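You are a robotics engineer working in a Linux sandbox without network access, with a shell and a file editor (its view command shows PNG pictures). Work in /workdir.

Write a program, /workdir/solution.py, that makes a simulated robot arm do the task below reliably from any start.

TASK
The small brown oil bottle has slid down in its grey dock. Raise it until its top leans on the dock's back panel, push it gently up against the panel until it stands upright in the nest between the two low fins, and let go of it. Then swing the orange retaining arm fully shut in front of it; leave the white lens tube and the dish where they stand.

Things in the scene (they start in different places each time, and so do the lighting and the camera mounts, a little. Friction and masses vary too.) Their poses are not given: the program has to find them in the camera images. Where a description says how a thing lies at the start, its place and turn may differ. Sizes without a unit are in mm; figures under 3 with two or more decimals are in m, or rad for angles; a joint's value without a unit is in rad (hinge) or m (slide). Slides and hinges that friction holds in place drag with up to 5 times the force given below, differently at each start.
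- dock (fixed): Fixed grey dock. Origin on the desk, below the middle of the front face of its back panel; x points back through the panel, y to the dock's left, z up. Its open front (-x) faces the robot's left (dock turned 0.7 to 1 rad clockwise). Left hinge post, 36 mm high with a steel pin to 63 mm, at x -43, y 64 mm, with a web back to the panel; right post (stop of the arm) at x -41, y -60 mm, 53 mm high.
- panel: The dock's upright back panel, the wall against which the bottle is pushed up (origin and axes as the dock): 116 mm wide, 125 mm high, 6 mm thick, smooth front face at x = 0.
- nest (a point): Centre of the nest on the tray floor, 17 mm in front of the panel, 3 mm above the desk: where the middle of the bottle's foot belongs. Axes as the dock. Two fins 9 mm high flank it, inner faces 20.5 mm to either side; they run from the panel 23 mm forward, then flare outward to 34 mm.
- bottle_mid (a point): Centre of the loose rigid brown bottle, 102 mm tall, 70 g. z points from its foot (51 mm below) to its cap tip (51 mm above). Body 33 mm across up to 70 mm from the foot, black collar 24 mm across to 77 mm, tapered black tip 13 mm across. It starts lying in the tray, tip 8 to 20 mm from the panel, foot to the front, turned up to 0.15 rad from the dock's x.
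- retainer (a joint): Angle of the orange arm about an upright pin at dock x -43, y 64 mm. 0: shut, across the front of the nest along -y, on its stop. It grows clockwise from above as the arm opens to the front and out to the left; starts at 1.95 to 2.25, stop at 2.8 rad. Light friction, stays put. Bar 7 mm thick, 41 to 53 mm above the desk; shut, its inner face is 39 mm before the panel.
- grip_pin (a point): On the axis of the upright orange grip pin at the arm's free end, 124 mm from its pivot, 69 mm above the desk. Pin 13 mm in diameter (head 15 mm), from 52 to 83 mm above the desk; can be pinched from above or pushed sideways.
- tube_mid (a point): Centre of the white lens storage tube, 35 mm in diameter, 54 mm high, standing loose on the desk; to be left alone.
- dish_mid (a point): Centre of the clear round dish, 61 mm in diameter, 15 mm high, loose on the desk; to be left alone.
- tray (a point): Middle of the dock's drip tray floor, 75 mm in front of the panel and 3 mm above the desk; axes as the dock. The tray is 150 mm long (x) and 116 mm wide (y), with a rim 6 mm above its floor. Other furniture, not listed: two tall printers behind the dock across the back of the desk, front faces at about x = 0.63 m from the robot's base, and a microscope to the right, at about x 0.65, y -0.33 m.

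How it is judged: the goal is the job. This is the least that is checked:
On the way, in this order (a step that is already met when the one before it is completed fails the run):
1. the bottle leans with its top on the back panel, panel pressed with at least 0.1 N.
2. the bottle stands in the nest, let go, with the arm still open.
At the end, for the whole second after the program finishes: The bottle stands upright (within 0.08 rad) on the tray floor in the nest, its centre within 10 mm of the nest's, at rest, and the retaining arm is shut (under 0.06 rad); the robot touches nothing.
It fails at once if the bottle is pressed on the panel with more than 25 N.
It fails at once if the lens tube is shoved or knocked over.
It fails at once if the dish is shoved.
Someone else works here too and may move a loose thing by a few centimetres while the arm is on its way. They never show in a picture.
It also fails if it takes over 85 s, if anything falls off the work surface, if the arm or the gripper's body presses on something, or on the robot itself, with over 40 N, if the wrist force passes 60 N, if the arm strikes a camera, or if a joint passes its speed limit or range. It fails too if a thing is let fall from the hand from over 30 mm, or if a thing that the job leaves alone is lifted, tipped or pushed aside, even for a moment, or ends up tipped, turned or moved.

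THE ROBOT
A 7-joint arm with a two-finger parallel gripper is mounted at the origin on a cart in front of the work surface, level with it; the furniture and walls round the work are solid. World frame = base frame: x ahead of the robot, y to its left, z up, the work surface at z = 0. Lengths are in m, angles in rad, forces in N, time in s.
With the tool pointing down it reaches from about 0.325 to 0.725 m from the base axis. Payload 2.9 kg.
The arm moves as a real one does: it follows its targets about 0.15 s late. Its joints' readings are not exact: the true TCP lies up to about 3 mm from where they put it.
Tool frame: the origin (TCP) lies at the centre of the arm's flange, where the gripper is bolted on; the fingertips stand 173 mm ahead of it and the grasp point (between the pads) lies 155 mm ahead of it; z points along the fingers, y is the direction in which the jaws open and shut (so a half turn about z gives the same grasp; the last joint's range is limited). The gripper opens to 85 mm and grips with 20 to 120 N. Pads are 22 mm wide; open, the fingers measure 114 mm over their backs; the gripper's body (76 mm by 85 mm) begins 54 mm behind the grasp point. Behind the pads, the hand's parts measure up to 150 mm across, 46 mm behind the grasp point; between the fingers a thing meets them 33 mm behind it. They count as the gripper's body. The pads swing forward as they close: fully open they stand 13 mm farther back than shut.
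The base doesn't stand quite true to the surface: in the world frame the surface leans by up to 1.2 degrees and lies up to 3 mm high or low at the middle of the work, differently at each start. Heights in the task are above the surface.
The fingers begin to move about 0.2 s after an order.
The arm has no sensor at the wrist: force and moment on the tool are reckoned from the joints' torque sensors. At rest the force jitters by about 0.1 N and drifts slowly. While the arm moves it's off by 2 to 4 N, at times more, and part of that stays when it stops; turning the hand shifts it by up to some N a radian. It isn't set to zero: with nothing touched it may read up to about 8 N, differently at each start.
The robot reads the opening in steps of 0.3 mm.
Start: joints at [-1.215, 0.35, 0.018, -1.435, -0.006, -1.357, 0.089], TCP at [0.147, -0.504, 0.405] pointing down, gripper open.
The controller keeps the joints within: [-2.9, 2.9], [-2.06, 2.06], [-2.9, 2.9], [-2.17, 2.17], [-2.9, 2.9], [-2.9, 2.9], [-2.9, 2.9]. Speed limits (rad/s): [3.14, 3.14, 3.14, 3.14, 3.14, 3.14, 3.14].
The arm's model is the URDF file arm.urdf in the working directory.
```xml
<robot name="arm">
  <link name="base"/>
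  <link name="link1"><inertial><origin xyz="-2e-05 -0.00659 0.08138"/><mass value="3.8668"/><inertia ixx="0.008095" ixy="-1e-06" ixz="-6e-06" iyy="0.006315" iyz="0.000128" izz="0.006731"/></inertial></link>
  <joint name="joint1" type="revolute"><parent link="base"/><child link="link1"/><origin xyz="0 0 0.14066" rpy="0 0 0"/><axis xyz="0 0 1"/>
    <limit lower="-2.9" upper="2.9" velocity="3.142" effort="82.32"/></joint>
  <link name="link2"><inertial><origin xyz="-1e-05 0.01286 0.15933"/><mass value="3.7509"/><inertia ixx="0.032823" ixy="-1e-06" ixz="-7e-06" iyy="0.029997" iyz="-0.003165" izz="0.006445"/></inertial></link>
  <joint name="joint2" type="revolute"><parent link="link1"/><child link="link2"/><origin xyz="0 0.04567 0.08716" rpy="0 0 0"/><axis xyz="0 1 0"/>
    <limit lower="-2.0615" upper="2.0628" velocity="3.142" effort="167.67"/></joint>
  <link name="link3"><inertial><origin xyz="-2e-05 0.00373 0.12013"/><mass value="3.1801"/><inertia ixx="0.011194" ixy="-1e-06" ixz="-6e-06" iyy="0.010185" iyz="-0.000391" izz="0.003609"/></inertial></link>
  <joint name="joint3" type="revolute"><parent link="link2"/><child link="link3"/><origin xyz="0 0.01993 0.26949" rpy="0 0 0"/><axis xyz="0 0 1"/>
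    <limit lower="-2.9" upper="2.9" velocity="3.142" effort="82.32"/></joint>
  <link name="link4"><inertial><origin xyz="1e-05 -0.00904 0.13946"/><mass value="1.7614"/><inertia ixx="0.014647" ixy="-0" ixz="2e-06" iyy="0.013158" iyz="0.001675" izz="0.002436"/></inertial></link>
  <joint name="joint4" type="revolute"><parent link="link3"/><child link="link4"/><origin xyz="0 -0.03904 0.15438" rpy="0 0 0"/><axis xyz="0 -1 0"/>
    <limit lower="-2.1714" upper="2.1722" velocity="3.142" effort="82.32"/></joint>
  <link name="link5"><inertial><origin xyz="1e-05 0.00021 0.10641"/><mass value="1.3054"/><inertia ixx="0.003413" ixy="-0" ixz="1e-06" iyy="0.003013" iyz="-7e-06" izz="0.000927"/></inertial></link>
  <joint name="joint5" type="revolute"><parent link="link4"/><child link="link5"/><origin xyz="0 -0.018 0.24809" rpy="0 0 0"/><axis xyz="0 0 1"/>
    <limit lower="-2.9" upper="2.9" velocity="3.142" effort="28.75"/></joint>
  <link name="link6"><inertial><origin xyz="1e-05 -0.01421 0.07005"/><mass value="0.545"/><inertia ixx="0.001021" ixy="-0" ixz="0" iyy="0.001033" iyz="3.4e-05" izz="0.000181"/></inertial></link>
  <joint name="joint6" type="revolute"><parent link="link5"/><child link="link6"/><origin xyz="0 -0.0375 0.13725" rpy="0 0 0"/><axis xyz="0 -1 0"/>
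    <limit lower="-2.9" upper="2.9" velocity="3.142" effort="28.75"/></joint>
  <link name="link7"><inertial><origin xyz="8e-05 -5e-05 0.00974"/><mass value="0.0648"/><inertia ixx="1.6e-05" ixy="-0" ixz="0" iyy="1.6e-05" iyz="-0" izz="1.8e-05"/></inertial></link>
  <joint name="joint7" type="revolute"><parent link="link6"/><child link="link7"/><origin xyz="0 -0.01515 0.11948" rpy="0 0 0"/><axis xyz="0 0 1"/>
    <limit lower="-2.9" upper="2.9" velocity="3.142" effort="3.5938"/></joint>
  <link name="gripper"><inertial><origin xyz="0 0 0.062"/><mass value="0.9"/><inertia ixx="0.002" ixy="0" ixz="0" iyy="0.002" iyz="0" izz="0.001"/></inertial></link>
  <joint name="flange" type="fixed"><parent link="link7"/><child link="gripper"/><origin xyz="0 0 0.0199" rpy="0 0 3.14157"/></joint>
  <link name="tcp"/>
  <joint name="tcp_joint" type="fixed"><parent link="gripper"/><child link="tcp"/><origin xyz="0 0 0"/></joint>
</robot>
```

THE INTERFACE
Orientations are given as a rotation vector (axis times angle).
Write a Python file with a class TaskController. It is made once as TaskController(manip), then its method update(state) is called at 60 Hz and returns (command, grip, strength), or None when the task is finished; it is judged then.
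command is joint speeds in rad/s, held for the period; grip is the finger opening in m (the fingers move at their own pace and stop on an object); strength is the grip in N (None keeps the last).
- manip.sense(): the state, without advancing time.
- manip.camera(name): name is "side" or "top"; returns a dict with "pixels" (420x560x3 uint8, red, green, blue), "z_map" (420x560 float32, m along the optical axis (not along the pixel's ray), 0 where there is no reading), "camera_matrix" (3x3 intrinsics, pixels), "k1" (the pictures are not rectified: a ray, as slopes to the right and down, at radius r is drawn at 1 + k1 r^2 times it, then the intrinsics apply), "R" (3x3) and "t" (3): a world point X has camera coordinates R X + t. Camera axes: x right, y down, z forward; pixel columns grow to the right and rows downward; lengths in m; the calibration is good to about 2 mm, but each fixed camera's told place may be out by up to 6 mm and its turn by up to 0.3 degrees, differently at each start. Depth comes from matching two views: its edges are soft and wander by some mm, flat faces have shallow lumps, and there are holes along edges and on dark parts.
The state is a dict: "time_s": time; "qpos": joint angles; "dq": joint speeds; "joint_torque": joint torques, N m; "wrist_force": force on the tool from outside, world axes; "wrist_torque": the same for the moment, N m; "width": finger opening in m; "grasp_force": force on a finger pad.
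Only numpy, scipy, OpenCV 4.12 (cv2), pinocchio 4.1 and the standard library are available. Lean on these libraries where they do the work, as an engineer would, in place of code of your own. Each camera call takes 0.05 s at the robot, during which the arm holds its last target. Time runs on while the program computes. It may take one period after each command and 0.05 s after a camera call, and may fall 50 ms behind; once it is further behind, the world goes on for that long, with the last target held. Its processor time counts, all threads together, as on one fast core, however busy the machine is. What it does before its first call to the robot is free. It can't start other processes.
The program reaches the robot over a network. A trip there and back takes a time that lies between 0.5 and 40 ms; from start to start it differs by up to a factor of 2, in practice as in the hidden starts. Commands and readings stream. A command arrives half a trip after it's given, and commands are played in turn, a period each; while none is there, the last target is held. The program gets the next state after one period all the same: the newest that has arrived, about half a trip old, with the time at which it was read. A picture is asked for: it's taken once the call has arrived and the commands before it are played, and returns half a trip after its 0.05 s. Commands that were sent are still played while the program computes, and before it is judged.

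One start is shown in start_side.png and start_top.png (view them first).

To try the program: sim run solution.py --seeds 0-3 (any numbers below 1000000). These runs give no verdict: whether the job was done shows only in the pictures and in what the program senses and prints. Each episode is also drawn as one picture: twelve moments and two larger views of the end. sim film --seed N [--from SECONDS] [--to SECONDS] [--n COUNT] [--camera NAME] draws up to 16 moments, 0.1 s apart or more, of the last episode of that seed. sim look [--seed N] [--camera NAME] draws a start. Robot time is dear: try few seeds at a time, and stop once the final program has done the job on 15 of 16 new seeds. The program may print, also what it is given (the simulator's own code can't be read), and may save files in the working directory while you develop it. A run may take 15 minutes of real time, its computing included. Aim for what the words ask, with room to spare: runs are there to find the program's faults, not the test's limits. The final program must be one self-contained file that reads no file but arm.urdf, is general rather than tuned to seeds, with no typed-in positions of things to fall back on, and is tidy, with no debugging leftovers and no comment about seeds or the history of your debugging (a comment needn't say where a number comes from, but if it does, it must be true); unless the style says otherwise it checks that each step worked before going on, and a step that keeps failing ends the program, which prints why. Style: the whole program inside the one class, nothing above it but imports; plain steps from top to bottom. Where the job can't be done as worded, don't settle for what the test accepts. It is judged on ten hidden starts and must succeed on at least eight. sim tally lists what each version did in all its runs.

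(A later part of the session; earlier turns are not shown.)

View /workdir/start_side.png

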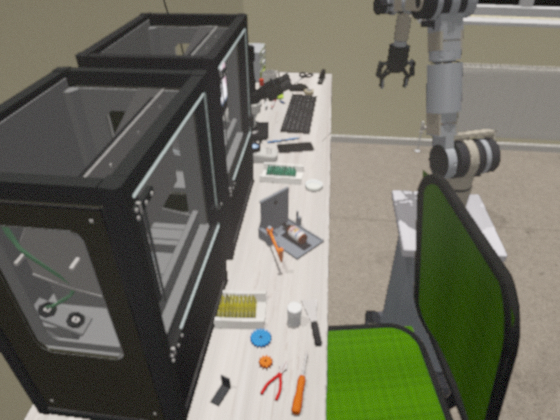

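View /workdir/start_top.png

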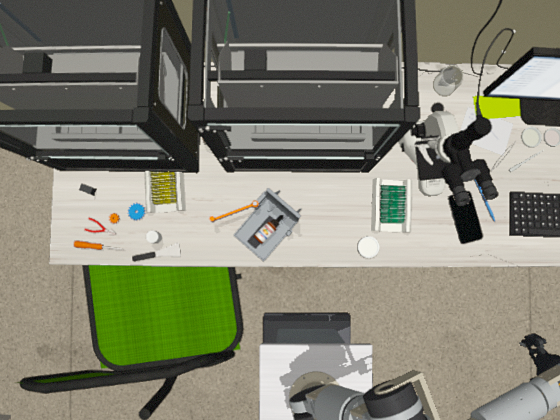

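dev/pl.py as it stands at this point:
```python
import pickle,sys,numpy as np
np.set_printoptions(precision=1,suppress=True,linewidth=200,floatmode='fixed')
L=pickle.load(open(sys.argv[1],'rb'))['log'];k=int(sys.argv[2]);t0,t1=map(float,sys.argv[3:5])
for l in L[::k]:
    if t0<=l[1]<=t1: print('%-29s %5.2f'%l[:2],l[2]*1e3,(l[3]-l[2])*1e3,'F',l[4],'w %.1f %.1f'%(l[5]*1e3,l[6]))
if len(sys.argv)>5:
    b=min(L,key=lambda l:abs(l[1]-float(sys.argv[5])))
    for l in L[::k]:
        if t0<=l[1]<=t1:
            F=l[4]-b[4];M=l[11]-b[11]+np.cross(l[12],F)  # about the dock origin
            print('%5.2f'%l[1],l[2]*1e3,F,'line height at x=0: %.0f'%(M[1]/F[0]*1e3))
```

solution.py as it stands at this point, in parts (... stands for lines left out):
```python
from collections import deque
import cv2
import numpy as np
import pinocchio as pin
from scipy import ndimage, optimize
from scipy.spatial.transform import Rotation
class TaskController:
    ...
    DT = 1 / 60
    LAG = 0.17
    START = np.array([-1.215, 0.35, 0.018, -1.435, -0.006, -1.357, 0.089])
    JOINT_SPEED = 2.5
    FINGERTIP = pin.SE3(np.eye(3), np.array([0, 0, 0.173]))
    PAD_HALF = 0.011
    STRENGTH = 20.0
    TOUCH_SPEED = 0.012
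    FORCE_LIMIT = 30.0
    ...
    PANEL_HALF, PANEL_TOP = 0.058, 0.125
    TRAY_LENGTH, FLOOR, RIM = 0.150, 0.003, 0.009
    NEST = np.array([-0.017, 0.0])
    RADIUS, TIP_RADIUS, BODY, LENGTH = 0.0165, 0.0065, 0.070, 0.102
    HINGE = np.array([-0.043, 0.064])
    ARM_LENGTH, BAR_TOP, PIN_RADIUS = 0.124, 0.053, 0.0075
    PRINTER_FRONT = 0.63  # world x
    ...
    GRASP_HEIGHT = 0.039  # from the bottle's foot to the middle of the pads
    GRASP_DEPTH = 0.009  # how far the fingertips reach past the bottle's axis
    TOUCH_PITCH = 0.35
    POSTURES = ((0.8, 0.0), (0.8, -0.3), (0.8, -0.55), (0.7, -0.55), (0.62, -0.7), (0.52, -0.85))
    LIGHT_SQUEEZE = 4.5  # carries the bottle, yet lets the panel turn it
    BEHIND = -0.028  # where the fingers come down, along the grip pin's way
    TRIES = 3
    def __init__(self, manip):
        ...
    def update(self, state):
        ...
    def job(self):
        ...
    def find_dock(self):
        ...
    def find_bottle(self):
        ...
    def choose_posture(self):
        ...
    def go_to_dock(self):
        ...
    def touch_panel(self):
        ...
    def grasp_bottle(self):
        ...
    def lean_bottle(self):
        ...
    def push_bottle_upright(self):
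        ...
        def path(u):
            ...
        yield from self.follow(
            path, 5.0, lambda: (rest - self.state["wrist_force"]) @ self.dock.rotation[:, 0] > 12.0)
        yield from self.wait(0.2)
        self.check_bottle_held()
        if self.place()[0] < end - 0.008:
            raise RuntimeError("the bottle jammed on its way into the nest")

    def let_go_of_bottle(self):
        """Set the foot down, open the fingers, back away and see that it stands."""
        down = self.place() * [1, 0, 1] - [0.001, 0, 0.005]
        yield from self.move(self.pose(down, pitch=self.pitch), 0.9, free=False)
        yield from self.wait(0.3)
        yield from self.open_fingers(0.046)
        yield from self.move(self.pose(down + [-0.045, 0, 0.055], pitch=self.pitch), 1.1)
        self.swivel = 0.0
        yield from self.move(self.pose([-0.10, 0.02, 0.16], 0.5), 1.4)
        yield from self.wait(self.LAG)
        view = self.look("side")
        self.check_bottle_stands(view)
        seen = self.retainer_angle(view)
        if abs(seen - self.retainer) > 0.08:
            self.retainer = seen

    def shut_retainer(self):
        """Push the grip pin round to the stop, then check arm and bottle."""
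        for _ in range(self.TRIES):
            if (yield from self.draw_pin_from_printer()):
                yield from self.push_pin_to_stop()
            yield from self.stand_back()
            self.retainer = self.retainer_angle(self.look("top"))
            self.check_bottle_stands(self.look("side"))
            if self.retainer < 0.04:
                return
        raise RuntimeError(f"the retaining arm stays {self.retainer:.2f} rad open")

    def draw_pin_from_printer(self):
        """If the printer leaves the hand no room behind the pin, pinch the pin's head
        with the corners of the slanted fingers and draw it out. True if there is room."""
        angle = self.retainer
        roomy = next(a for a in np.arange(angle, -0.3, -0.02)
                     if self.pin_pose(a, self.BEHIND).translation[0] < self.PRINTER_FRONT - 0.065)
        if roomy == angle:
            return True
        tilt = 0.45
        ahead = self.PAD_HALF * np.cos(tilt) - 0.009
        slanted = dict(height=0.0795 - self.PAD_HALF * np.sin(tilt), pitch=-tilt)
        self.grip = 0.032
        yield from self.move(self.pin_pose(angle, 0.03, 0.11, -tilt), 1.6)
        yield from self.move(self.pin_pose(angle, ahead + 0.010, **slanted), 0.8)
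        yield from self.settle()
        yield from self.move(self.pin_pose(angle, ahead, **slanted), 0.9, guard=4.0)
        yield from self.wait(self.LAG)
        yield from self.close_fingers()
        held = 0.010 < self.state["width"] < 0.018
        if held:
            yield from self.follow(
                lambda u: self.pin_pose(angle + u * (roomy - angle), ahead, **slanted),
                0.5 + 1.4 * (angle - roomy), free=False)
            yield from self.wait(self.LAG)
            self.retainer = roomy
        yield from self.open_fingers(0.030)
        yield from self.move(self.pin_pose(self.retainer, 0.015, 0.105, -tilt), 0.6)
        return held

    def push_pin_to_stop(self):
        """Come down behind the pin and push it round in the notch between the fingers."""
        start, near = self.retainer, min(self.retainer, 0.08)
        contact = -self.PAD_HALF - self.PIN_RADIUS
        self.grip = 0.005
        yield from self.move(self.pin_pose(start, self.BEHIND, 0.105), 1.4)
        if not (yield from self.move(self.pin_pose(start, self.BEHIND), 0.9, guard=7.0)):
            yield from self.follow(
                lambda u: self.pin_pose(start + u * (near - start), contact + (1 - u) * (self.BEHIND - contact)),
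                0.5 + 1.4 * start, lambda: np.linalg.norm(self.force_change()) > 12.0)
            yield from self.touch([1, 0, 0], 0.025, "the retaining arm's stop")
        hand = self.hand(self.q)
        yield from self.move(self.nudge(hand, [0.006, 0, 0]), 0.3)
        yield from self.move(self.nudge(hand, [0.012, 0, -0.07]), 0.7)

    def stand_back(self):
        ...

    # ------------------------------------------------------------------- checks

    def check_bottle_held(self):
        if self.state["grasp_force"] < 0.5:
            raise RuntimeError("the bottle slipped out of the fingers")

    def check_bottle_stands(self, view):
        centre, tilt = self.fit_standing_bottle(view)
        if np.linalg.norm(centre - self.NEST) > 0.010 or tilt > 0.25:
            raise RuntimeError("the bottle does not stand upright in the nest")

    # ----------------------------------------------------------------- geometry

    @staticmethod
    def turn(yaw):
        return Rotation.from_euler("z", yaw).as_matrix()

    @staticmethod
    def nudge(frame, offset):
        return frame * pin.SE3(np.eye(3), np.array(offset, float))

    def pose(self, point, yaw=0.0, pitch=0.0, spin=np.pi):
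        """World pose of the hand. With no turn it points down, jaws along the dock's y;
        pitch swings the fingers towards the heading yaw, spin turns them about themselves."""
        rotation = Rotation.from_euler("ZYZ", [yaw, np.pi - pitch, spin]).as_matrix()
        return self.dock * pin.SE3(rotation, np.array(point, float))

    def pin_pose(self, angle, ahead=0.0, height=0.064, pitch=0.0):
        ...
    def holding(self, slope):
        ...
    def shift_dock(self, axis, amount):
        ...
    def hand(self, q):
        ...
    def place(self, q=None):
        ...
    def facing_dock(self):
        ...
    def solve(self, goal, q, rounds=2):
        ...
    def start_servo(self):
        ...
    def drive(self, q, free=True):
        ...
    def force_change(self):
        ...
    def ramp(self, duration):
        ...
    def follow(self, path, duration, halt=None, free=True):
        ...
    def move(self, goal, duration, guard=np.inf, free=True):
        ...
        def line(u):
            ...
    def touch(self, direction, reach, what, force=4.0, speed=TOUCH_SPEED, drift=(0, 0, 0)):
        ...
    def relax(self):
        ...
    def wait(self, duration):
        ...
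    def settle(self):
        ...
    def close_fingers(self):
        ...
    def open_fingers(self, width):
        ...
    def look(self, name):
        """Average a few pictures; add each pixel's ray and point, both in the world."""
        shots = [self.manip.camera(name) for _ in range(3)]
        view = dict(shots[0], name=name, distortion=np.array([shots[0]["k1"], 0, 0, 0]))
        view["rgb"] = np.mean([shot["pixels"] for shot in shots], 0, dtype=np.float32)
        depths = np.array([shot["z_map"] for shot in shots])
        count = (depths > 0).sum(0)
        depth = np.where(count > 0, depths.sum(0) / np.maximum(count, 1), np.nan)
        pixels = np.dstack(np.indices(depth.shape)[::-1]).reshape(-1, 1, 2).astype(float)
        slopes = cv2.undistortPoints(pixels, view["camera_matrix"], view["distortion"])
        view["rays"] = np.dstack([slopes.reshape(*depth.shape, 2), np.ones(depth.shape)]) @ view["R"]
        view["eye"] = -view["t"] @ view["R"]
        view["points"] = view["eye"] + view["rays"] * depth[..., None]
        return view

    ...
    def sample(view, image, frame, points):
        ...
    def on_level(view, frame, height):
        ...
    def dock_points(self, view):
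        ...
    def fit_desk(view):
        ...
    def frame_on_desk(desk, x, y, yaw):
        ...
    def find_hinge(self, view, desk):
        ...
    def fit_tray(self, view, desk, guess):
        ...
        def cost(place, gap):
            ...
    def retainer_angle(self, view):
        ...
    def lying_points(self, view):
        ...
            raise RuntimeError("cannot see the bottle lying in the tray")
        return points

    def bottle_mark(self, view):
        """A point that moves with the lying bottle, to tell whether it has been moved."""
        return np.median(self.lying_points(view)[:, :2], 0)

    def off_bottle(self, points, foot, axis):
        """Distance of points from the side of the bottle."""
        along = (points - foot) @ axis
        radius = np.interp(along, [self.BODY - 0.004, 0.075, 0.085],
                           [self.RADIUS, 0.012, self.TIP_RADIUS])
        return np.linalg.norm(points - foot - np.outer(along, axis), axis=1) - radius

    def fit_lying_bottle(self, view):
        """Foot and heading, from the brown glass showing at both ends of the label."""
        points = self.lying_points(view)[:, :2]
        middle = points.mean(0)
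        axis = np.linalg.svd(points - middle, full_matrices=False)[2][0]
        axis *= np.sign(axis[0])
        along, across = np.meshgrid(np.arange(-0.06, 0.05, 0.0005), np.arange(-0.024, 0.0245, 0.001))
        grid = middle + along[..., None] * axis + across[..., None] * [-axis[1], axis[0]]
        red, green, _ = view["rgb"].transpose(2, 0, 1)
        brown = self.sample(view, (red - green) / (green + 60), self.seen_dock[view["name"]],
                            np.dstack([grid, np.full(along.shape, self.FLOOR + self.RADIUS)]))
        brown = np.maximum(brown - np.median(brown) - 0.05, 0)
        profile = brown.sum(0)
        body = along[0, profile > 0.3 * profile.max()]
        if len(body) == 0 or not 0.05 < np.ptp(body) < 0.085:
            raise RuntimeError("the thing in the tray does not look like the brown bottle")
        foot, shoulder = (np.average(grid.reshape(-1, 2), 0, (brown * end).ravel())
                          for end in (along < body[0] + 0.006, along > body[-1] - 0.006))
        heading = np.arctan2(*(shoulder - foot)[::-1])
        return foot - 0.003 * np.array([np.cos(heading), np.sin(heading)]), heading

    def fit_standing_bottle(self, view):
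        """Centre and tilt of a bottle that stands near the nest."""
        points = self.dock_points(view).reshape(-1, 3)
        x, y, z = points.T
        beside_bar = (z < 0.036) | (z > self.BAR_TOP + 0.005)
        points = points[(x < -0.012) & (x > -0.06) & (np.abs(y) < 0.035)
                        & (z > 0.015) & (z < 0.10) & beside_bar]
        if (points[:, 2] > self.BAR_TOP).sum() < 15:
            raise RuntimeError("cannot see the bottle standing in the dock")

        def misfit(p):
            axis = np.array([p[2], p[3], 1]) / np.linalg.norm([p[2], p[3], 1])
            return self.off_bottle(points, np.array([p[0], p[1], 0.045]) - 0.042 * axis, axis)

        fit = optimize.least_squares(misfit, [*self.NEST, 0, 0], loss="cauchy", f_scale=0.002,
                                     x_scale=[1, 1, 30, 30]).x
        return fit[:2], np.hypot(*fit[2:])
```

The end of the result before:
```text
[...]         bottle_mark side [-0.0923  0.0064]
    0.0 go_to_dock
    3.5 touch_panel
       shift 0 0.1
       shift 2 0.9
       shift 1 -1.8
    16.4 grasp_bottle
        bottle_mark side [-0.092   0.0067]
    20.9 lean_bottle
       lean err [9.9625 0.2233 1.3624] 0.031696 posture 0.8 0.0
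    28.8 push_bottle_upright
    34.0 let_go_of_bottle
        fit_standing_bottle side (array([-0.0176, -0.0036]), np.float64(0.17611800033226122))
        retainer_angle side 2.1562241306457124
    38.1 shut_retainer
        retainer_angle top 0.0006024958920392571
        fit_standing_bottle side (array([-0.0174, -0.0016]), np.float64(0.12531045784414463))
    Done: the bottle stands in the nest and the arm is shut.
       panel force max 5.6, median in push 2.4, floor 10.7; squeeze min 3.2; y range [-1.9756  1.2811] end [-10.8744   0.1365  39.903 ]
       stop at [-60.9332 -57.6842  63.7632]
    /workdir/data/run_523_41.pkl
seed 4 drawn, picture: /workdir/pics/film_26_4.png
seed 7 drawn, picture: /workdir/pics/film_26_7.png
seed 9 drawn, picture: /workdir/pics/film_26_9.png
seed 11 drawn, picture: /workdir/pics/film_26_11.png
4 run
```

```bash
cd /workdir; cat > dev/end.py <<'E'
import pickle,glob,sys,cv2,numpy as np,os
def proj(v,H,P): return cv2.projectPoints(np.array(P,float)@H[:3,:3].T+H[:3,3],cv2.Rodrigues(v['R'])[0],v['t'],v['camera_matrix'],v['distortion'])[0][:,0]
fs=sorted(glob.glob('data/run_*.pkl'),key=os.path.getmtime)[-int(sys.argv[1]):];T=[]
for f in fs:
    d=pickle.load(open(f,'rb'))
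    for t,v in d['shots'][-2:]:
        H=d['seen'][v['name']];c=proj(v,H,[[-.02,0,.055]])[0].astype(int)-28;k=8
        im=cv2.resize((255*(v['rgb'][c[1]:c[1]+56,c[0]:c[0]+56,::-1]/255)**.7).astype('u1'),None,fx=k,fy=k,interpolation=cv2.INTER_CUBIC)
        a=np.linspace(0,6.283,24)
        for poly in [np.c_[-.017+r*np.cos(a),r*np.sin(a),a*0+z] for r,z in((.0165,.003),(.0165,.073),(.005,.105))]+[[[-.043,.064,.053],[-.043,-.06,.053]]]:
            cv2.polylines(im,[((proj(v,H,poly)-c+.5)*k-.5).round().astype(np.int32)],False,(0,255,0))
        cv2.putText(im,f[9:-4],(4,16),0,.6,(255,0,0),2);T.append(im)
while len(T)%4: T.append(T[0]*0)
cv2.imwrite('dev/v.png',np.vstack([np.hstack(T[i:i+4]) for i in range(0,len(T),4)]))
E
python3 dev/end.py 4; python3 dev/pl.py data/run_550_139.pkl 10 23 35;python3 dev/pl.py data/run_550_139.pkl 10 39 52
```

View /workdir/dev/v.png

```text
lean_bott/touch               23.14 [-50.0   0.2  42.2] [ 1.3 -0.2 -0.0] F [ 1.7 -0.2 -1.0] w 31.1 21.0
lean_bott/touch               23.31 [-49.7   0.2  42.3] [ 2.3 -0.2 -0.1] F [ 1.7 -0.1 -1.2] w 31.1 21.0
lean_bott/touch               23.48 [-47.7  -0.3  42.4] [ 1.6  0.3 -0.2] F [ 1.1 -0.8 -1.7] w 31.1 21.0
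lean_bott/touch               23.64 [-45.6  -0.8  42.5] [ 0.8  0.8 -0.3] F [ 1.2 -0.6 -2.2] w 31.1 21.0
lean_bott/touch               23.81 [-44.2  -0.6  42.1] [0.8 0.6 0.1] F [ 1.6 -0.2 -2.2] w 31.1 21.0
lean_bott/touch               23.98 [-42.9  -0.5  41.9] [0.8 0.5 0.3] F [ 1.3 -0.5 -2.7] w 31.1 21.0
lean_bott/touch               24.14 [-41.6  -0.5  41.7] [0.9 0.5 0.5] F [ 1.3 -0.8 -2.7] w 31.1 21.0
lean_bott/touch               24.31 [-40.3  -0.5  41.6] [0.9 0.5 0.6] F [ 1.1 -0.6 -2.4] w 31.1 21.0
lean_bott/touch               24.48 [-39.0  -0.5  41.5] [0.9 0.5 0.7] F [ 1.4 -1.0 -2.8] w 31.1 21.0
lean_bott/touch               24.64 [-38.3  -0.5  41.2] [1.5 0.5 1.0] F [-1.1 -1.6 -2.4] w 31.1 21.2
lean_bott/wait                24.81 [-38.1  -0.4  41.0] [0.2 0.4 1.2] F [-2.0 -1.8 -2.0] w 31.1 21.3
lean_bott/wait                24.98 [-38.1  -0.4  41.0] [0.2 0.4 1.2] F [-1.9 -1.8 -2.0] w 31.1 21.3
lean_bott/wait                25.14 [-38.1  -0.4  41.0] [0.2 0.4 1.2] F [-1.8 -1.9 -1.9] w 31.1 21.3
lean_bott/wait                25.31 [-38.0  -0.4  41.0] [0.2 0.4 1.2] F [-1.4 -1.6 -2.5] w 31.4 11.5
lean_bott/wait                25.48 [-38.1  -0.2  41.4] [0.2 0.2 0.8] F [-1.1 -1.4 -2.4] w 31.4 8.0
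lean_bott/touch/settle        25.64 [-37.7  -0.2  41.7] [-0.2  0.2  0.5] F [-0.0 -1.3 -2.3] w 31.7 4.6
lean_bott/touch               25.81 [-37.3  -0.3  41.9] [-0.2  0.3 -0.5] F [ 0.5 -1.3 -2.2] w 31.7 3.0
lean_bott/touch               25.98 [-36.8  -0.1  42.1] [-0.2  0.1 -2.0] F [ 0.5 -1.3 -2.2] w 31.7 2.8
lean_bott/touch               26.14 [-36.3   0.3  42.4] [-0.1 -0.3 -3.6] F [ 0.5 -1.6 -2.3] w 31.7 2.8
lean_bott/touch               26.31 [-36.0   1.0  41.7] [ 0.1 -1.0 -4.3] F [ 0.6 -1.5 -1.8] w 31.7 3.1
lean_bott/touch               26.48 [-35.7   0.5  38.8] [ 0.4 -0.5 -2.8] F [ 0.5 -1.2 -1.4] w 31.7 3.6
lean_bott/touch/relax         26.64 [-35.4   0.3  37.1] [ 0.3 -0.3 -1.8] F [-1.7 -2.5  3.5] w 31.7 4.4
lean_bott/wait                26.81 [-35.3   0.4  36.9] [-0.0 -0.4 -0.9] F [-3.2 -3.1  6.1] w 31.7 4.8
lean_bott/wait                26.98 [-35.3   0.4  36.9] [-0.0 -0.4 -0.9] F [-3.2 -3.0  6.0] w 31.7 4.8
push_bott/push_bott/follow    27.14 [-35.3   0.4  36.9] [-0.1 -0.4  0.2] F [-3.2 -3.0  6.2] w 31.7 4.8
push_bott/push_bott/follow    27.31 [-35.3   0.4  36.9] [ 0.1 -0.4  0.4] F [-3.2 -3.0  6.0] w 31.7 4.8
push_bott/push_bott/follow    27.48 [-35.3   0.4  36.9] [ 0.3 -0.4  0.9] F [-3.1 -3.0  6.0] w 31.7 4.8
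push_bott/push_bott/follow    27.64 [-35.3   0.4  36.9] [ 0.8 -0.4  1.6] F [-3.2 -3.0  6.1] w 31.7 4.8
push_bott/push_bott/follow    27.81 [-35.3   0.4  36.9] [ 1.2 -0.4  2.6] F [-3.9 -2.9  6.0] w 31.7 4.8
push_bott/push_bott/follow    27.98 [-35.2   0.4  36.9] [ 1.9 -0.4  3.7] F [-4.7 -2.9  6.1] w 31.7 4.9
push_bott/push_bott/follow    28.14 [-34.9   0.5  37.1] [ 2.4 -0.5  4.2] F [-4.0 -1.0  0.5] w 31.7 4.6
push_bott/push_bott/follow    28.31 [-32.5  -0.2  38.3] [1.0 0.2 3.3] F [ 0.7 -0.4 -2.0] w 31.7 4.0
push_bott/push_bott/follow    28.48 [-30.7  -0.7  40.6] [0.3 0.7 1.4] F [ 0.9 -0.8 -2.0] w 31.7 4.0
push_bott/push_bott/follow    28.64 [-29.7  -0.5  42.3] [ 0.5  0.5 -0.0] F [ 0.4 -0.3 -2.0] w 31.7 4.0
push_bott/push_bott/follow    28.81 [-28.6  -0.7  43.0] [ 0.8  0.7 -0.6] F [-0.1 -0.2 -2.3] w 31.7 4.0
push_bott/push_bott/follow    28.98 [-27.7  -0.8  43.0] [ 1.3  0.8 -0.3] F [ 0.1 -0.3 -2.1] w 31.7 4.1
push_bott/push_bott/follow    29.14 [-26.4  -1.0  43.0] [ 1.6  1.0 -0.1] F [ 0.1 -0.2 -2.4] w 31.7 4.3
push_bott/push_bott/follow    29.31 [-24.7  -0.5  43.4] [ 1.6  0.5 -0.4] F [ 0.2 -0.4 -2.2] w 31.7 4.4
push_bott/push_bott/follow    29.48 [-23.1  -0.2  43.6] [ 1.6  0.2 -0.5] F [ 0.1 -0.2 -2.4] w 31.7 4.5
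push_bott/push_bott/follow    29.64 [-21.3  -0.1  43.6] [ 1.7  0.1 -0.6] F [-0.1 -0.5 -2.2] w 31.7 4.6
push_bott/push_bott/follow    29.81 [-19.6  -0.0  43.6] [ 1.7  0.0 -0.7] F [-0.3 -0.7 -2.2] w 31.7 4.6
push_bott/push_bott/follow    29.98 [-17.8   0.0  43.5] [ 1.6 -0.0 -0.7] F [-0.3 -0.6 -2.3] w 31.7 4.7
push_bott/push_bott/follow    30.14 [-16.7   0.1  43.3] [ 1.1 -0.1 -0.7] F [-1.8 -0.9 -2.3] w 31.7 4.8
push_bott/push_bott/follow    30.31 [-15.9   0.3  43.4] [ 0.9 -0.3 -1.0] F [-1.9 -1.1 -2.3] w 31.7 4.9
push_bott/push_bott/follow    30.48 [-15.1   0.3  43.4] [ 0.7 -0.3 -1.3] F [-1.9 -0.9 -2.2] w 31.7 4.9
push_bott/push_bott/follow    30.64 [-14.4   0.4  43.4] [ 0.6 -0.4 -1.6] F [-2.2 -1.0 -2.2] w 31.7 5.0
push_bott/push_bott/follow    30.81 [-13.8   0.5  43.3] [ 0.5 -0.5 -1.9] F [-2.3 -1.1 -2.3] w 31.7 5.0
push_bott/push_bott/follow    30.98 [-13.4   0.7  43.2] [ 0.8 -0.7 -2.1] F [-3.2 -1.2 -2.2] w 31.7 5.1
push_bott/push_bott/follow    31.14 [-13.1   0.7  42.5] [ 0.9 -0.7 -1.7] F [-3.8 -0.9 -0.5] w 31.7 5.4
push_bott/push_bott/follow    31.31 [-12.7   0.7  41.3] [ 0.9 -0.7 -0.8] F [-4.0 -0.4  0.2] w 31.7 5.5
push_bott/push_bott/follow    31.48 [-12.1   0.5  40.5] [ 0.7 -0.5 -0.3] F [-4.2 -0.2 -0.1] w 31.7 5.6
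push_bott/push_bott/follow    31.64 [-11.6   0.3  40.0] [ 0.6 -0.3 -0.0] F [-4.3  0.5 -0.2] w 31.7 5.2
push_bott/push_bott/follow    31.81 [-11.3   0.3  39.7] [ 0.5 -0.3  0.1] F [-4.1  0.6 -0.6] w 31.7 4.6
push_bott/push_bott/follow    31.98 [-11.1   0.3  39.5] [ 0.4 -0.3  0.2] F [-4.2  0.6 -0.7] w 31.7 4.3
push_bott/push_bott/wait      32.14 [-11.0   0.4  39.4] [ 0.4 -0.4  0.3] F [-4.2  0.8 -0.7] w 31.7 4.3
let_go_of/move/follow         32.31 [-11.0   0.4  39.4] [ 0.3 -0.4  0.3] F [-4.4  0.8 -0.5] w 31.7 4.3
let_go_of/move/follow         32.48 [-11.0   0.3  39.4] [ 0.2 -0.3 -0.3] F [-4.5  0.5 -0.4] w 31.7 4.3
let_go_of/move/follow         32.64 [-10.7  -0.0  38.9] [-0.4  0.0 -1.0] F [-3.6  0.4  0.0] w 31.7 4.3
let_go_of/move/follow         32.81 [-10.3  -0.4  38.2] [-1.2  0.4 -1.8] F [-4.2 -0.4  2.9] w 31.7 4.7
let_go_of/move/follow         32.98 [-10.0  -0.3  37.9] [-1.8  0.3 -2.7] F [-6.3 -1.5  8.1] w 31.7 5.6
let_go_of/move/follow         33.14 [-9.6 -0.2 37.3] [-2.4  0.2 -2.9] F [-5.9 -1.5  9.2] w 31.7 6.0
let_go_of/wait                33.31 [-9.4 -0.2 36.9] [-2.6  0.2 -2.5] F [-4.8 -0.3  8.9] w 31.7 5.4
let_go_of/wait                33.48 [-9.2 -0.2 36.7] [-2.8  0.2 -2.3] F [-3.7  0.3  7.8] w 31.7 4.7
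let_go_of/open_fing           33.64 [-9.1 -0.2 36.6] [-2.9  0.2 -2.2] F [-3.2  0.6  7.1] w 31.7 4.2
let_go_of/open_fing           33.81 [-7.7 -2.0 35.3] [-4.3  2.0 -0.9] F [ 1.8 -1.0  0.0] w 43.9 0.0
let_go_of/move/follow         33.98 [-7.0 -2.2 35.1] [-7.8  2.2  2.7] F [ 2.0 -0.8 -0.1] w 46.1 0.0
let_go_of/move/follow         34.14 [-9.8 -4.1 34.6] [-12.1   4.1  11.9] F [ 1.8 -1.2 -0.5] w 46.1 0.0
let_go_of/move/follow         34.31 [-18.6  -4.4  43.7] [-12.8   4.4  14.5] F [ 2.3 -1.2 -1.4] w 46.1 0.0
let_go_of/move/follow         34.48 [-30.8  -1.5  57.2] [-10.8   1.5  13.4] F [ 2.2 -0.6 -1.0] w 46.1 0.0
let_go_of/move/follow         34.64 [-43.2   0.2  70.1] [-7.2 -0.2 11.1] F [ 2.0 -1.3 -0.8] w 46.1 0.0
let_go_of/move/follow         34.81 [-54.0   1.3  80.7] [-2.0 -1.3  7.4] F [ 1.3 -1.6 -0.6] w 46.1 0.0
let_go_of/move/follow         34.98 [-57.2   0.6  87.3] [-0.0 -0.4  2.5] F [ 1.9 -2.2 -1.1] w 46.1 0.0
shut_reta/draw_pin_/settle    39.16 [-146.0  131.5   75.3] [-0.5  1.8 -0.6] F [ 1.0 -1.7  0.4] w 32.0 0.0
shut_reta/draw_pin_/settle    39.33 [-145.7  132.9   74.7] [-0.7  0.4 -0.0] F [ 0.9 -2.3  0.3] w 32.0 0.0
shut_reta/draw_pin_/move      39.49 [-145.8  133.3   74.8] [-0.3  0.3 -0.1] F [ 1.0 -2.4  0.3] w 32.0 0.0
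shut_reta/draw_pin_/move      39.66 [-145.6  134.1   74.9] [ 0.6  1.0 -0.2] F [ 1.0 -2.8  0.6] w 32.0 0.0
shut_reta/draw_pin_/move      39.83 [-144.2  136.0   75.2] [ 0.9  1.2 -0.5] F [ 0.9 -2.7  0.7] w 32.0 0.0
shut_reta/draw_pin_/move      39.99 [-142.8  138.3   75.2] [ 1.1  0.9 -0.5] F [ 0.4 -3.1  0.7] w 32.0 0.0
shut_reta/draw_pin_/move      40.16 [-141.0  139.6   74.9] [ 0.6  1.1 -0.2] F [ 0.6 -2.5  0.7] w 32.0 0.0
shut_reta/draw_pin_/wait      40.33 [-139.9  140.7   74.8] [-0.2  0.3 -0.1] F [ 0.6 -2.4  0.6] w 32.0 0.0
shut_reta/draw_pin_/close_fin 40.49 [-139.6  141.0   74.8] [-0.5  0.1 -0.0] F [ 0.5 -2.4  0.6] w 32.0 0.0
shut_reta/draw_pin_/close_fin 40.66 [-139.6  141.0   74.7] [-0.5  0.1 -0.0] F [ 0.6 -2.5  0.5] w 32.0 0.0
shut_reta/draw_pin_/close_fin 40.83 [-140.0  141.2   74.9] [-0.2 -0.2 -0.1] F [ 0.6 -0.8  0.0] w 12.7 23.2
shut_reta/draw_pin_/follow    40.99 [-139.9  141.2   74.8] [-1.0 -1.1 -0.1] F [-0.7 -1.8  0.3] w 12.7 23.3
shut_reta/draw_pin_/follow    41.16 [-140.1  141.3   74.5] [-4.7 -6.6  0.2] F [ 1.7 -3.0  6.3] w 12.7 23.6
shut_reta/draw_pin_/follow    41.33 [-142.8  137.6   74.5] [ -7.4 -11.3   0.2] F [ 0.6 -1.9  6.2] w 12.7 23.5
shut_reta/draw_pin_/follow    41.49 [-148.4  129.2   74.6] [ -6.9 -12.7   0.1] F [ 1.2 -1.9  5.9] w 12.7 23.5
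shut_reta/draw_pin_/follow    41.66 [-153.7  119.7   74.6] [ -5.3 -12.0   0.1] F [-0.1 -2.9  4.9] w 12.7 23.5
shut_reta/draw_pin_/follow    41.83 [-157.6  111.2   74.7] [-3.3 -8.8  0.0] F [ 1.3 -2.8  3.9] w 12.7 23.5
shut_reta/draw_pin_/wait      41.99 [-159.6  106.0   74.7] [-1.5 -4.1  0.0] F [ 1.5 -3.1  3.3] w 12.7 23.5
shut_reta/draw_pin_/open_fing 42.16 [-160.4  103.7   74.7] [-0.7 -1.8  0.0] F [ 1.3 -3.0  3.5] w 12.7 23.5
shut_reta/draw_pin_/open_fing 42.33 [-160.5  101.5   74.0] [-0.6  0.4  0.7] F [ 3.4 -7.3 -0.0] w 17.5 0.0
shut_reta/draw_pin_/move      42.49 [-160.6  100.3   72.9] [-0.8  0.6  4.1] F [ 1.2 -4.7 -0.8] w 30.0 0.0
shut_reta/draw_pin_/move      42.66 [-160.9  100.8   77.6] [-2.0 -4.5  9.8] F [ 1.5 -4.5 -1.3] w 30.0 0.0
shut_reta/draw_pin_/move      42.83 [-161.5   96.3   87.8] [-3.1 -5.3 11.5] F [ 1.6 -5.0 -0.9] w 30.0 0.0
shut_reta/draw_pin_/move      42.99 [-164.6   91.8   99.2] [-0.9 -3.3  5.8] F [ 0.8 -5.2 -0.5] w 30.0 0.0
shut_reta/push_pin_/move      43.16 [-166.1   88.6  103.7] [1.1 1.5 1.3] F [ 0.2 -4.3  0.6] w 30.0 0.0
shut_reta/push_pin_/move      43.33 [-166.7   88.7  106.4] [ 3.1  5.6 -1.4] F [-0.3 -4.8  0.4] w 15.6 0.0
shut_reta/push_pin_/move      43.49 [-164.7   92.9  107.4] [ 3.2  7.5 -2.4] F [-0.1 -5.6  0.0] w 5.1 0.0
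shut_reta/push_pin_/move      43.66 [-162.5   99.0  107.5] [ 3.3  8.4 -2.5] F [-0.3 -4.1 -2.0] w 5.1 0.0
shut_reta/push_pin_/move      43.83 [-160.4  106.1  107.5] [ 3.6  8.5 -2.5] F [ 0.7 -3.6 -0.4] w 5.1 0.0
shut_reta/push_pin_/move      43.99 [-158.5  113.4  107.5] [ 3.8  7.8 -2.5] F [ 0.7 -3.6 -0.4] w 5.1 0.0
shut_reta/push_pin_/move      44.16 [-156.8  120.0  107.5] [ 3.7  6.3 -2.5] F [ 0.6 -3.1  0.6] w 5.1 0.0
shut_reta/push_pin_/move      44.33 [-155.4  125.0  107.4] [ 3.3  4.1 -2.4] F [ 1.6 -2.7  0.9] w 5.1 0.0
shut_reta/push_pin_/move      44.49 [-154.7  127.9  107.2] [ 2.7  1.4 -3.6] F [ 1.3 -2.8  1.2] w 5.1 0.0
shut_reta/push_pin_/move      44.66 [-153.9  129.0  104.1] [ 1.9  0.3 -7.7] F [ 0.8 -2.9  1.0] w 5.1 0.0
shut_reta/push_pin_/move      44.83 [-152.4  130.6   97.8] [  0.4  -1.3 -12.2] F [ 0.9 -3.3  0.6] w 5.1 0.0
shut_reta/push_pin_/move      44.99 [-151.8  131.0   86.8] [ -0.2  -1.7 -12.2] F [ 1.7 -3.6 -0.1] w 5.1 0.0
shut_reta/push_pin_/move      45.16 [-151.6  130.0   75.1] [-0.4 -0.7 -8.7] F [ 1.1 -3.9 -0.5] w 5.1 0.0
shut_reta/push_pin_/follow    45.33 [-151.6  129.6   67.0] [-0.5 -0.3 -3.0] F [ 1.8 -3.2 -0.4] w 5.1 0.0
shut_reta/push_pin_/follow    45.49 [-151.6  129.2   64.2] [-1.9 -2.2 -0.2] F [ 1.2 -3.0  0.4] w 5.1 0.0
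shut_reta/push_pin_/follow    45.66 [-151.7  125.5   60.0] [-4.6 -4.0  4.0] F [ 1.9 -2.2 -0.2] w 5.1 0.0
shut_reta/push_pin_/follow    45.83 [-153.7  120.7   60.0] [-6.4 -7.7  4.0] F [ 2.3 -2.8 -0.4] w 5.1 0.4
shut_reta/push_pin_/follow    45.99 [-157.6  112.9   61.0] [ -6.5 -11.1   3.0] F [ 2.0 -2.5 -0.7] w 5.1 0.4
shut_reta/push_pin_/follow    46.16 [-161.7  101.8   61.2] [ -5.8 -13.8   2.8] F [ 1.6 -2.6 -1.2] w 5.1 0.5
shut_reta/push_pin_/follow    46.33 [-165.1   88.3   61.4] [ -4.2 -16.0   2.6] F [ 1.0 -2.9 -1.7] w 5.1 0.5
shut_reta/push_pin_/follow    46.49 [-167.3   72.7   61.7] [ -1.8 -17.7   2.3] F [ 2.9 -2.7 -0.5] w 5.1 0.4
shut_reta/push_pin_/follow    46.66 [-167.7   55.8   62.1] [  1.3 -18.8   1.9] F [ 1.7 -3.2 -0.6] w 5.1 0.4
shut_reta/push_pin_/follow    46.83 [-166.8   38.2   62.4] [  5.9 -19.1   1.6] F [ 0.9 -3.9 -0.4] w 5.1 0.4
shut_reta/push_pin_/follow    46.99 [-161.5   20.3   62.5] [  8.7 -18.2   1.5] F [ 0.6 -4.8 -0.7] w 5.1 0.5
shut_reta/push_pin_/follow    47.16 [-153.7    3.4   62.5] [ 11.2 -16.6   1.5] F [ 0.5 -4.2  0.2] w 5.1 0.5
shut_reta/push_pin_/follow    47.33 [-143.5  -11.9   62.6] [ 12.9 -14.4   1.4] F [ 1.0 -5.0  0.7] w 5.1 0.5
shut_reta/push_pin_/follow    47.49 [-131.8  -25.1   62.6] [ 13.9 -11.8   1.4] F [ 1.0 -5.0 -0.6] w 5.1 0.5
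shut_reta/push_pin_/follow    47.66 [-119.2  -35.9   62.6] [13.9 -9.1  1.4] F [ 1.4 -4.9 -1.4] w 5.1 0.5
shut_reta/push_pin_/follow    47.83 [-106.8  -44.2   62.6] [13.0 -6.6  1.4] F [ 1.6 -4.9 -1.4] w 5.1 0.5
shut_reta/push_pin_/follow    47.99 [-95.3 -50.1  62.6] [11.3 -4.5  1.4] F [ 1.1 -6.3 -0.4] w 5.1 0.5
shut_reta/push_pin_/follow    48.16 [-85.5 -54.0  62.7] [ 9.0 -2.8  1.3] F [ 0.9 -5.8 -1.0] w 5.1 0.5
shut_reta/push_pin_/follow    48.33 [-78.3 -56.3  62.7] [ 6.0 -1.6  1.3] F [ 2.0 -5.5 -1.5] w 5.1 0.5
shut_reta/push_pin_/touch     48.49 [-73.8 -57.6  62.7] [ 2.4 -0.6  1.3] F [ 2.3 -4.4 -1.7] w 5.1 0.5
shut_reta/push_pin_/touch     48.66 [-71.9 -57.9  63.2] [ 0.5 -0.2  0.8] F [ 2.1 -4.5 -1.3] w 5.1 0.5
shut_reta/push_pin_/touch     48.83 [-71.2 -58.0  63.5] [ 1.2 -0.1  0.5] F [ 2.0 -4.7 -0.8] w 5.1 0.5
shut_reta/push_pin_/touch     48.99 [-69.7 -58.6  63.6] [1.8 0.5 0.4] F [ 2.1 -3.4 -0.7] w 5.1 0.6
shut_reta/push_pin_/touch     49.16 [-67.9 -59.3  64.0] [1.9 1.1 0.0] F [ 2.2 -4.6 -1.2] w 5.1 0.5
shut_reta/push_pin_/touch     49.33 [-65.8 -59.2  65.0] [ 1.8  1.1 -1.0] F [ 2.0 -4.7 -1.1] w 5.1 0.4
shut_reta/push_pin_/touch     49.49 [-63.6 -58.7  65.8] [ 1.7  0.6 -1.8] F [ 2.4 -5.0 -0.3] w 5.1 0.4
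shut_reta/push_pin_/touch     49.66 [-61.7 -58.3  65.3] [ 1.8  0.2 -1.3] F [ 0.0 -5.4  2.5] w 5.1 1.5
shut_reta/push_pin_/touch     49.83 [-61.2 -58.2  64.9] [ 0.6  0.1 -0.9] F [-4.6 -7.1  7.7] w 5.1 4.2
shut_reta/push_pin_/move      49.99 [-61.2 -58.2  64.9] [-2.9  0.4 -0.9] F [-4.6 -7.2  7.7] w 5.1 4.2
shut_reta/push_pin_/move      50.16 [-62.1 -57.7  64.7] [-4.5  0.1 -0.3] F [ 3.6 -5.5  0.5] w 5.1 0.4
shut_reta/push_pin_/move      50.33 [-64.1 -56.5  64.8] [-3.6 -1.1 13.0] F [ 4.5 -4.5  0.2] w 5.1 0.0
shut_reta/push_pin_/move      50.49 [-67.4 -60.4  75.9] [-2.4  3.0 25.6] F [ 3.4 -5.8 -0.2] w 5.1 0.0
shut_reta/push_pin_/move      50.66 [-69.6 -58.6  99.8] [-2.1  1.4 24.2] F [ 3.3 -5.7  0.1] w 5.1 0.0
shut_reta/push_pin_/move      50.83 [-71.5 -58.0 121.2] [-1.0  0.8 12.8] F [ 3.2 -6.0  0.3] w 5.1 0.0
shut_reta/stand_bac/move      50.99 [-72.1 -57.4 132.0] [-0.2  2.2  7.1] F [ 2.9 -6.1  0.6] w 5.1 0.0
shut_reta/stand_bac/move      51.16 [-71.8 -55.4 139.5] [ 0.2  4.6 11.9] F [ 3.5 -5.6  0.8] w 5.1 0.0
shut_reta/stand_bac/move      51.33 [-71.1 -50.7 151.6] [ 0.3  5.2 13.8] F [ 4.0 -6.1  0.8] w 5.1 0.0
shut_reta/stand_bac/move      51.49 [-70.2 -45.5 165.4] [ 0.1  4.2 11.2] F [ 3.7 -5.6  0.1] w 5.1 0.0
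shut_reta/stand_bac/move      51.66 [-69.7 -41.5 175.9] [0.1 1.1 4.1] F [ 3.5 -4.9  1.3] w 5.1 0.0
shut_reta/stand_bac/move      51.83 [-69.0 -41.3 179.8] [ 12.3 -11.4   1.1] F [ 2.5 -4.9  0.6] w 5.1 0.0
shut_reta/stand_bac/move      51.99 [-55.0 -51.1 183.2] [ 24.5 -26.5  -0.4] F [ 3.6 -5.2  0.4] w 5.1 0.0
```

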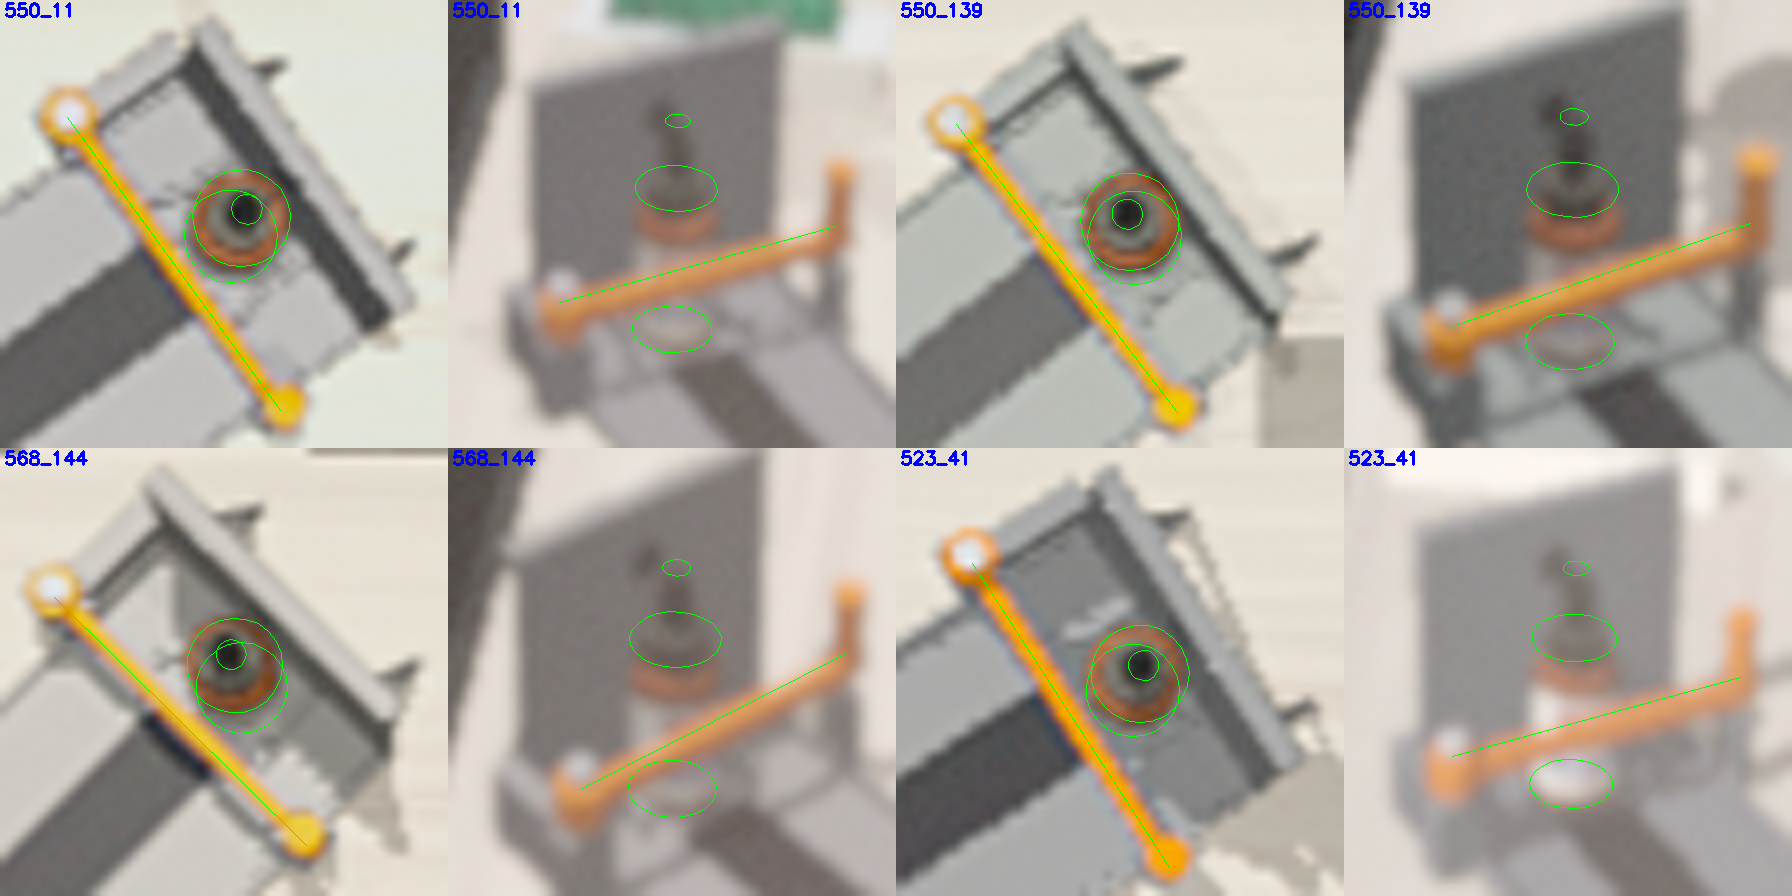

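```bash
cd /workdir; cat > dev/noise.py <<'E'
import pickle,glob,numpy as np,itertools,os,sys
np.set_printoptions(precision=1,suppress=True,linewidth=200)
for f in sorted(glob.glob('data/run_*.pkl'),key=os.path.getmtime)[-int(sys.argv[1]):]:
    L=pickle.load(open(f,'rb'))['log'];o=[]
    for k,g in itertools.groupby(L,key=lambda l:l[0]):
        g=list(g)
        if k.endswith('/touch'):
            d=g[-1][3]-g[0][3];ax=abs(d).argmax();v=np.array([-l[8][ax]*np.sign(d[ax]) for l in g])
            o.append('%s%d: %.0fmm noise %.1f gf %.1f'%(k[:4],ax,abs(d[ax])*1e3,v[:-22].max() if len(v)>22 else -1,g[-1][6]))
    print(f[9:-4],' | '.join(o))
E
python3 dev/noise.py 4
python3 - <<'E'
s=open('solution.py').read()
def rep(a,b,n=1):
    global s
    assert s.count(a)>=1,a
    s=s.replace(a,b)
def between(a,b,new):
    global s
    i=s.index(a);j=s.index(b,i) if b else len(s);s=s[:i]+new+s[j:]
between("    def let_go_of_bottle","    def draw_pin_from_printer",'''    def let_go_of_bottle(self):
        """Set the foot down, open the fingers, back away and see that it stands."""
        down = self.place() * [1, 0, 1] - [0.001, 0, 0.003]
        yield from self.move(self.pose(down, pitch=self.pitch), 0.8, free=False)
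        yield from self.wait(0.3)
        yield from self.open_fingers(0.049)
        yield from self.move(self.pose(down + [-0.045, 0, 0.055], pitch=self.pitch), 1.3)
        self.swivel = 0.0
        yield from self.move(self.pose([-0.08, 0, 0.15]), 1.5)
        yield from self.inspect_dock()

    def shut_retainer(self):
        """Push the grip pin round to the stop and see that the arm is shut."""
        for _ in range(self.TRIES):
            yield from self.move(self.pose([-0.10, 0, 0.17], -self.retainer, spin=0.0), 1.5)
            if (yield from self.draw_pin_from_printer()):
                yield from self.push_pin_to_stop()
            yield from self.inspect_dock()
            if self.retainer < 0.04:
                return
        raise RuntimeError(f"the retaining arm stays {self.retainer:.2f} rad open")

''')
rep('''    def check_bottle_stands(self, view):
        centre, tilt = self.fit_standing_bottle(view)
        if np.linalg.norm(centre - self.NEST) > 0.010 or tilt > 0.25:
            raise RuntimeError("the bottle does not stand upright in the nest")
''','''    def inspect_dock(self):
        """Check that the bottle stands in the nest, and note the retaining arm's angle."""
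        yield from self.stand_back()
        view = self.look("top")
        centre, tilt = self.fit_standing_bottle(view)
        if np.linalg.norm(centre - self.NEST) > 0.010 or tilt > 0.15:
            raise RuntimeError("the bottle does not stand upright in the nest")
        self.retainer = self.retainer_angle(view)
''')
between("    def off_bottle","    def fit_lying_bottle",'''    @staticmethod
    def brownness(view):
        red, green, _ = view["rgb"].transpose(2, 0, 1)
        return (red - green) / (green + 60)

''')
rep('''        red, green, _ = view["rgb"].transpose(2, 0, 1)
        brown = self.sample(view, (red - green) / (green + 60), self''','''        brown = self.sample(view, self.brownness(view), self''')
between("    def fit_standing_bottle",None,'''    def fit_standing_bottle(self, view):
        """Centre and tilt, from the brown shoulder ring and the black tip seen from above."""
        frame = self.seen_dock[view["name"]]
        steps = np.arange(-0.012, 0.0125, 0.0005)
        shifts = np.dstack(np.meshgrid(steps, steps, 0)).reshape(-1, 3)
        turns = np.linspace(0, 2 * np.pi, 16, endpoint=False)
        circle = np.c_[np.cos(turns), np.sin(turns), np.zeros(len(turns))]

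        centres = np.r_[self.NEST, self.BODY] + shifts
        rings = self.sample(view, self.brownness(view), frame, centres[:, None] + 0.0145 * circle)
        score = np.sort(rings, 1)[:, :12].mean(1)
        if score.max() < 0.08:
            raise RuntimeError("cannot see the bottle standing in the nest")
        centre = centres[score.argmax()]

        tips = np.r_[centre[:2], self.LENGTH] + shifts[np.linalg.norm(shifts, axis=1) < 0.009]
        grey = self.sample(view, view["rgb"].mean(2), frame, tips[:, None] + 0.003 * circle)
        axis = tips[grey.mean(1).argmin()] - centre
        return centre[:2], np.arctan2(np.hypot(*axis[:2]), axis[2])
''')
rep("yield from self.move(self.pin_pose(angle, 0.03, 0.11, -tilt), 1.6)","yield from self.move(self.pin_pose(angle, 0.03, 0.11, -tilt), 1.3)")
rep("self.BEHIND, 0.105), 1.4)","self.BEHIND, 0.105), 1.2)")
open('solution.py','w').write(s)
E
cat > dev/off2.py <<'E'
import sys,pickle,glob; sys.path.insert(0,'.')
import numpy as np, pinocchio as pin
from solution import TaskController
c=TaskController(None)
for f in glob.glob('data/run_*.pkl'):
    d=pickle.load(open(f,'rb')); c.seen_dock={k:pin.SE3(v) for k,v in d['seen'].items()}
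    for t,v in d['shots']:
        if v['name']=='top':
            v['rgb']=v['rgb'].astype('f4')
            a=np.linspace(0,6.28,16); ring=c.sample(v,c.brownness(v),c.seen_dock['top'],np.c_[-.017+.0145*np.cos(a),.0145*np.sin(a),a*0+.07])
            try: print(f,round(t),c.fit_standing_bottle(v),np.sort(ring)[:12].mean().round(2))
            except RuntimeError as e: print(f,round(t),e,np.sort(ring)[:12].mean().round(2))
E
python3 dev/off2.py
```

```text
550_11 touc0: 23mm noise 0.6 gf 2.6 | touc2: 12mm noise 0.4 gf 1.9 | touc1: 20mm noise 0.2 gf 2.0 | lean0: 14mm noise 0.7 gf 21.1 | lean2: 6mm noise 0.4 gf 4.2 | shut0: 11mm noise 1.1 gf 3.5
550_139 touc0: 22mm noise 0.9 gf 2.5 | touc2: 18mm noise 1.0 gf 3.2 | touc1: 17mm noise 0.7 gf 2.2 | lean0: 13mm noise 0.7 gf 21.2 | lean2: 7mm noise 0.6 gf 4.2 | shut0: 11mm noise 0.6 gf 4.2
568_144 touc0: 21mm noise 0.7 gf 2.3 | touc2: 12mm noise 0.8 gf 2.6 | touc1: 13mm noise 1.2 gf 2.2 | lean0: 15mm noise 0.6 gf 21.7 | lean2: 6mm noise 0.7 gf 3.8 | shut0: 11mm noise 0.7 gf 3.7
523_41 touc0: 23mm noise 1.0 gf 3.0 | touc2: 18mm noise 1.1 gf 3.0 | touc1: 20mm noise 0.6 gf 2.5 | lean0: 16mm noise 1.1 gf 21.6 | lean2: 7mm noise 0.2 gf 4.7 | shut0: 13mm noise 1.4 gf 5.1
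data/run_523_41.pkl 0 cannot see the bottle standing in the nest -0.0
data/run_523_41.pkl 55 (array([-0.018,  0.001]), np.float64(0.02209349143431011)) 0.32
data/run_550_11.pkl 0 cannot see the bottle standing in the nest 0.01
data/run_550_11.pkl 54 (array([-1.80000000e-02,  1.04083409e-17]), np.float64(4.599880250050124e-16)) 0.38
data/run_550_139.pkl 0 cannot see the bottle standing in the nest -0.02
data/run_550_139.pkl 53 (array([-1.65000000e-02,  1.04083409e-17]), np.float64(0.015623728620477177)) 0.39
data/run_568_144.pkl 0 cannot see the bottle standing in the nest 0.02
data/run_568_144.pkl 52 (array([-0.0175,  0.0015]), np.float64(4.599880250050124e-16)) 0.26
```

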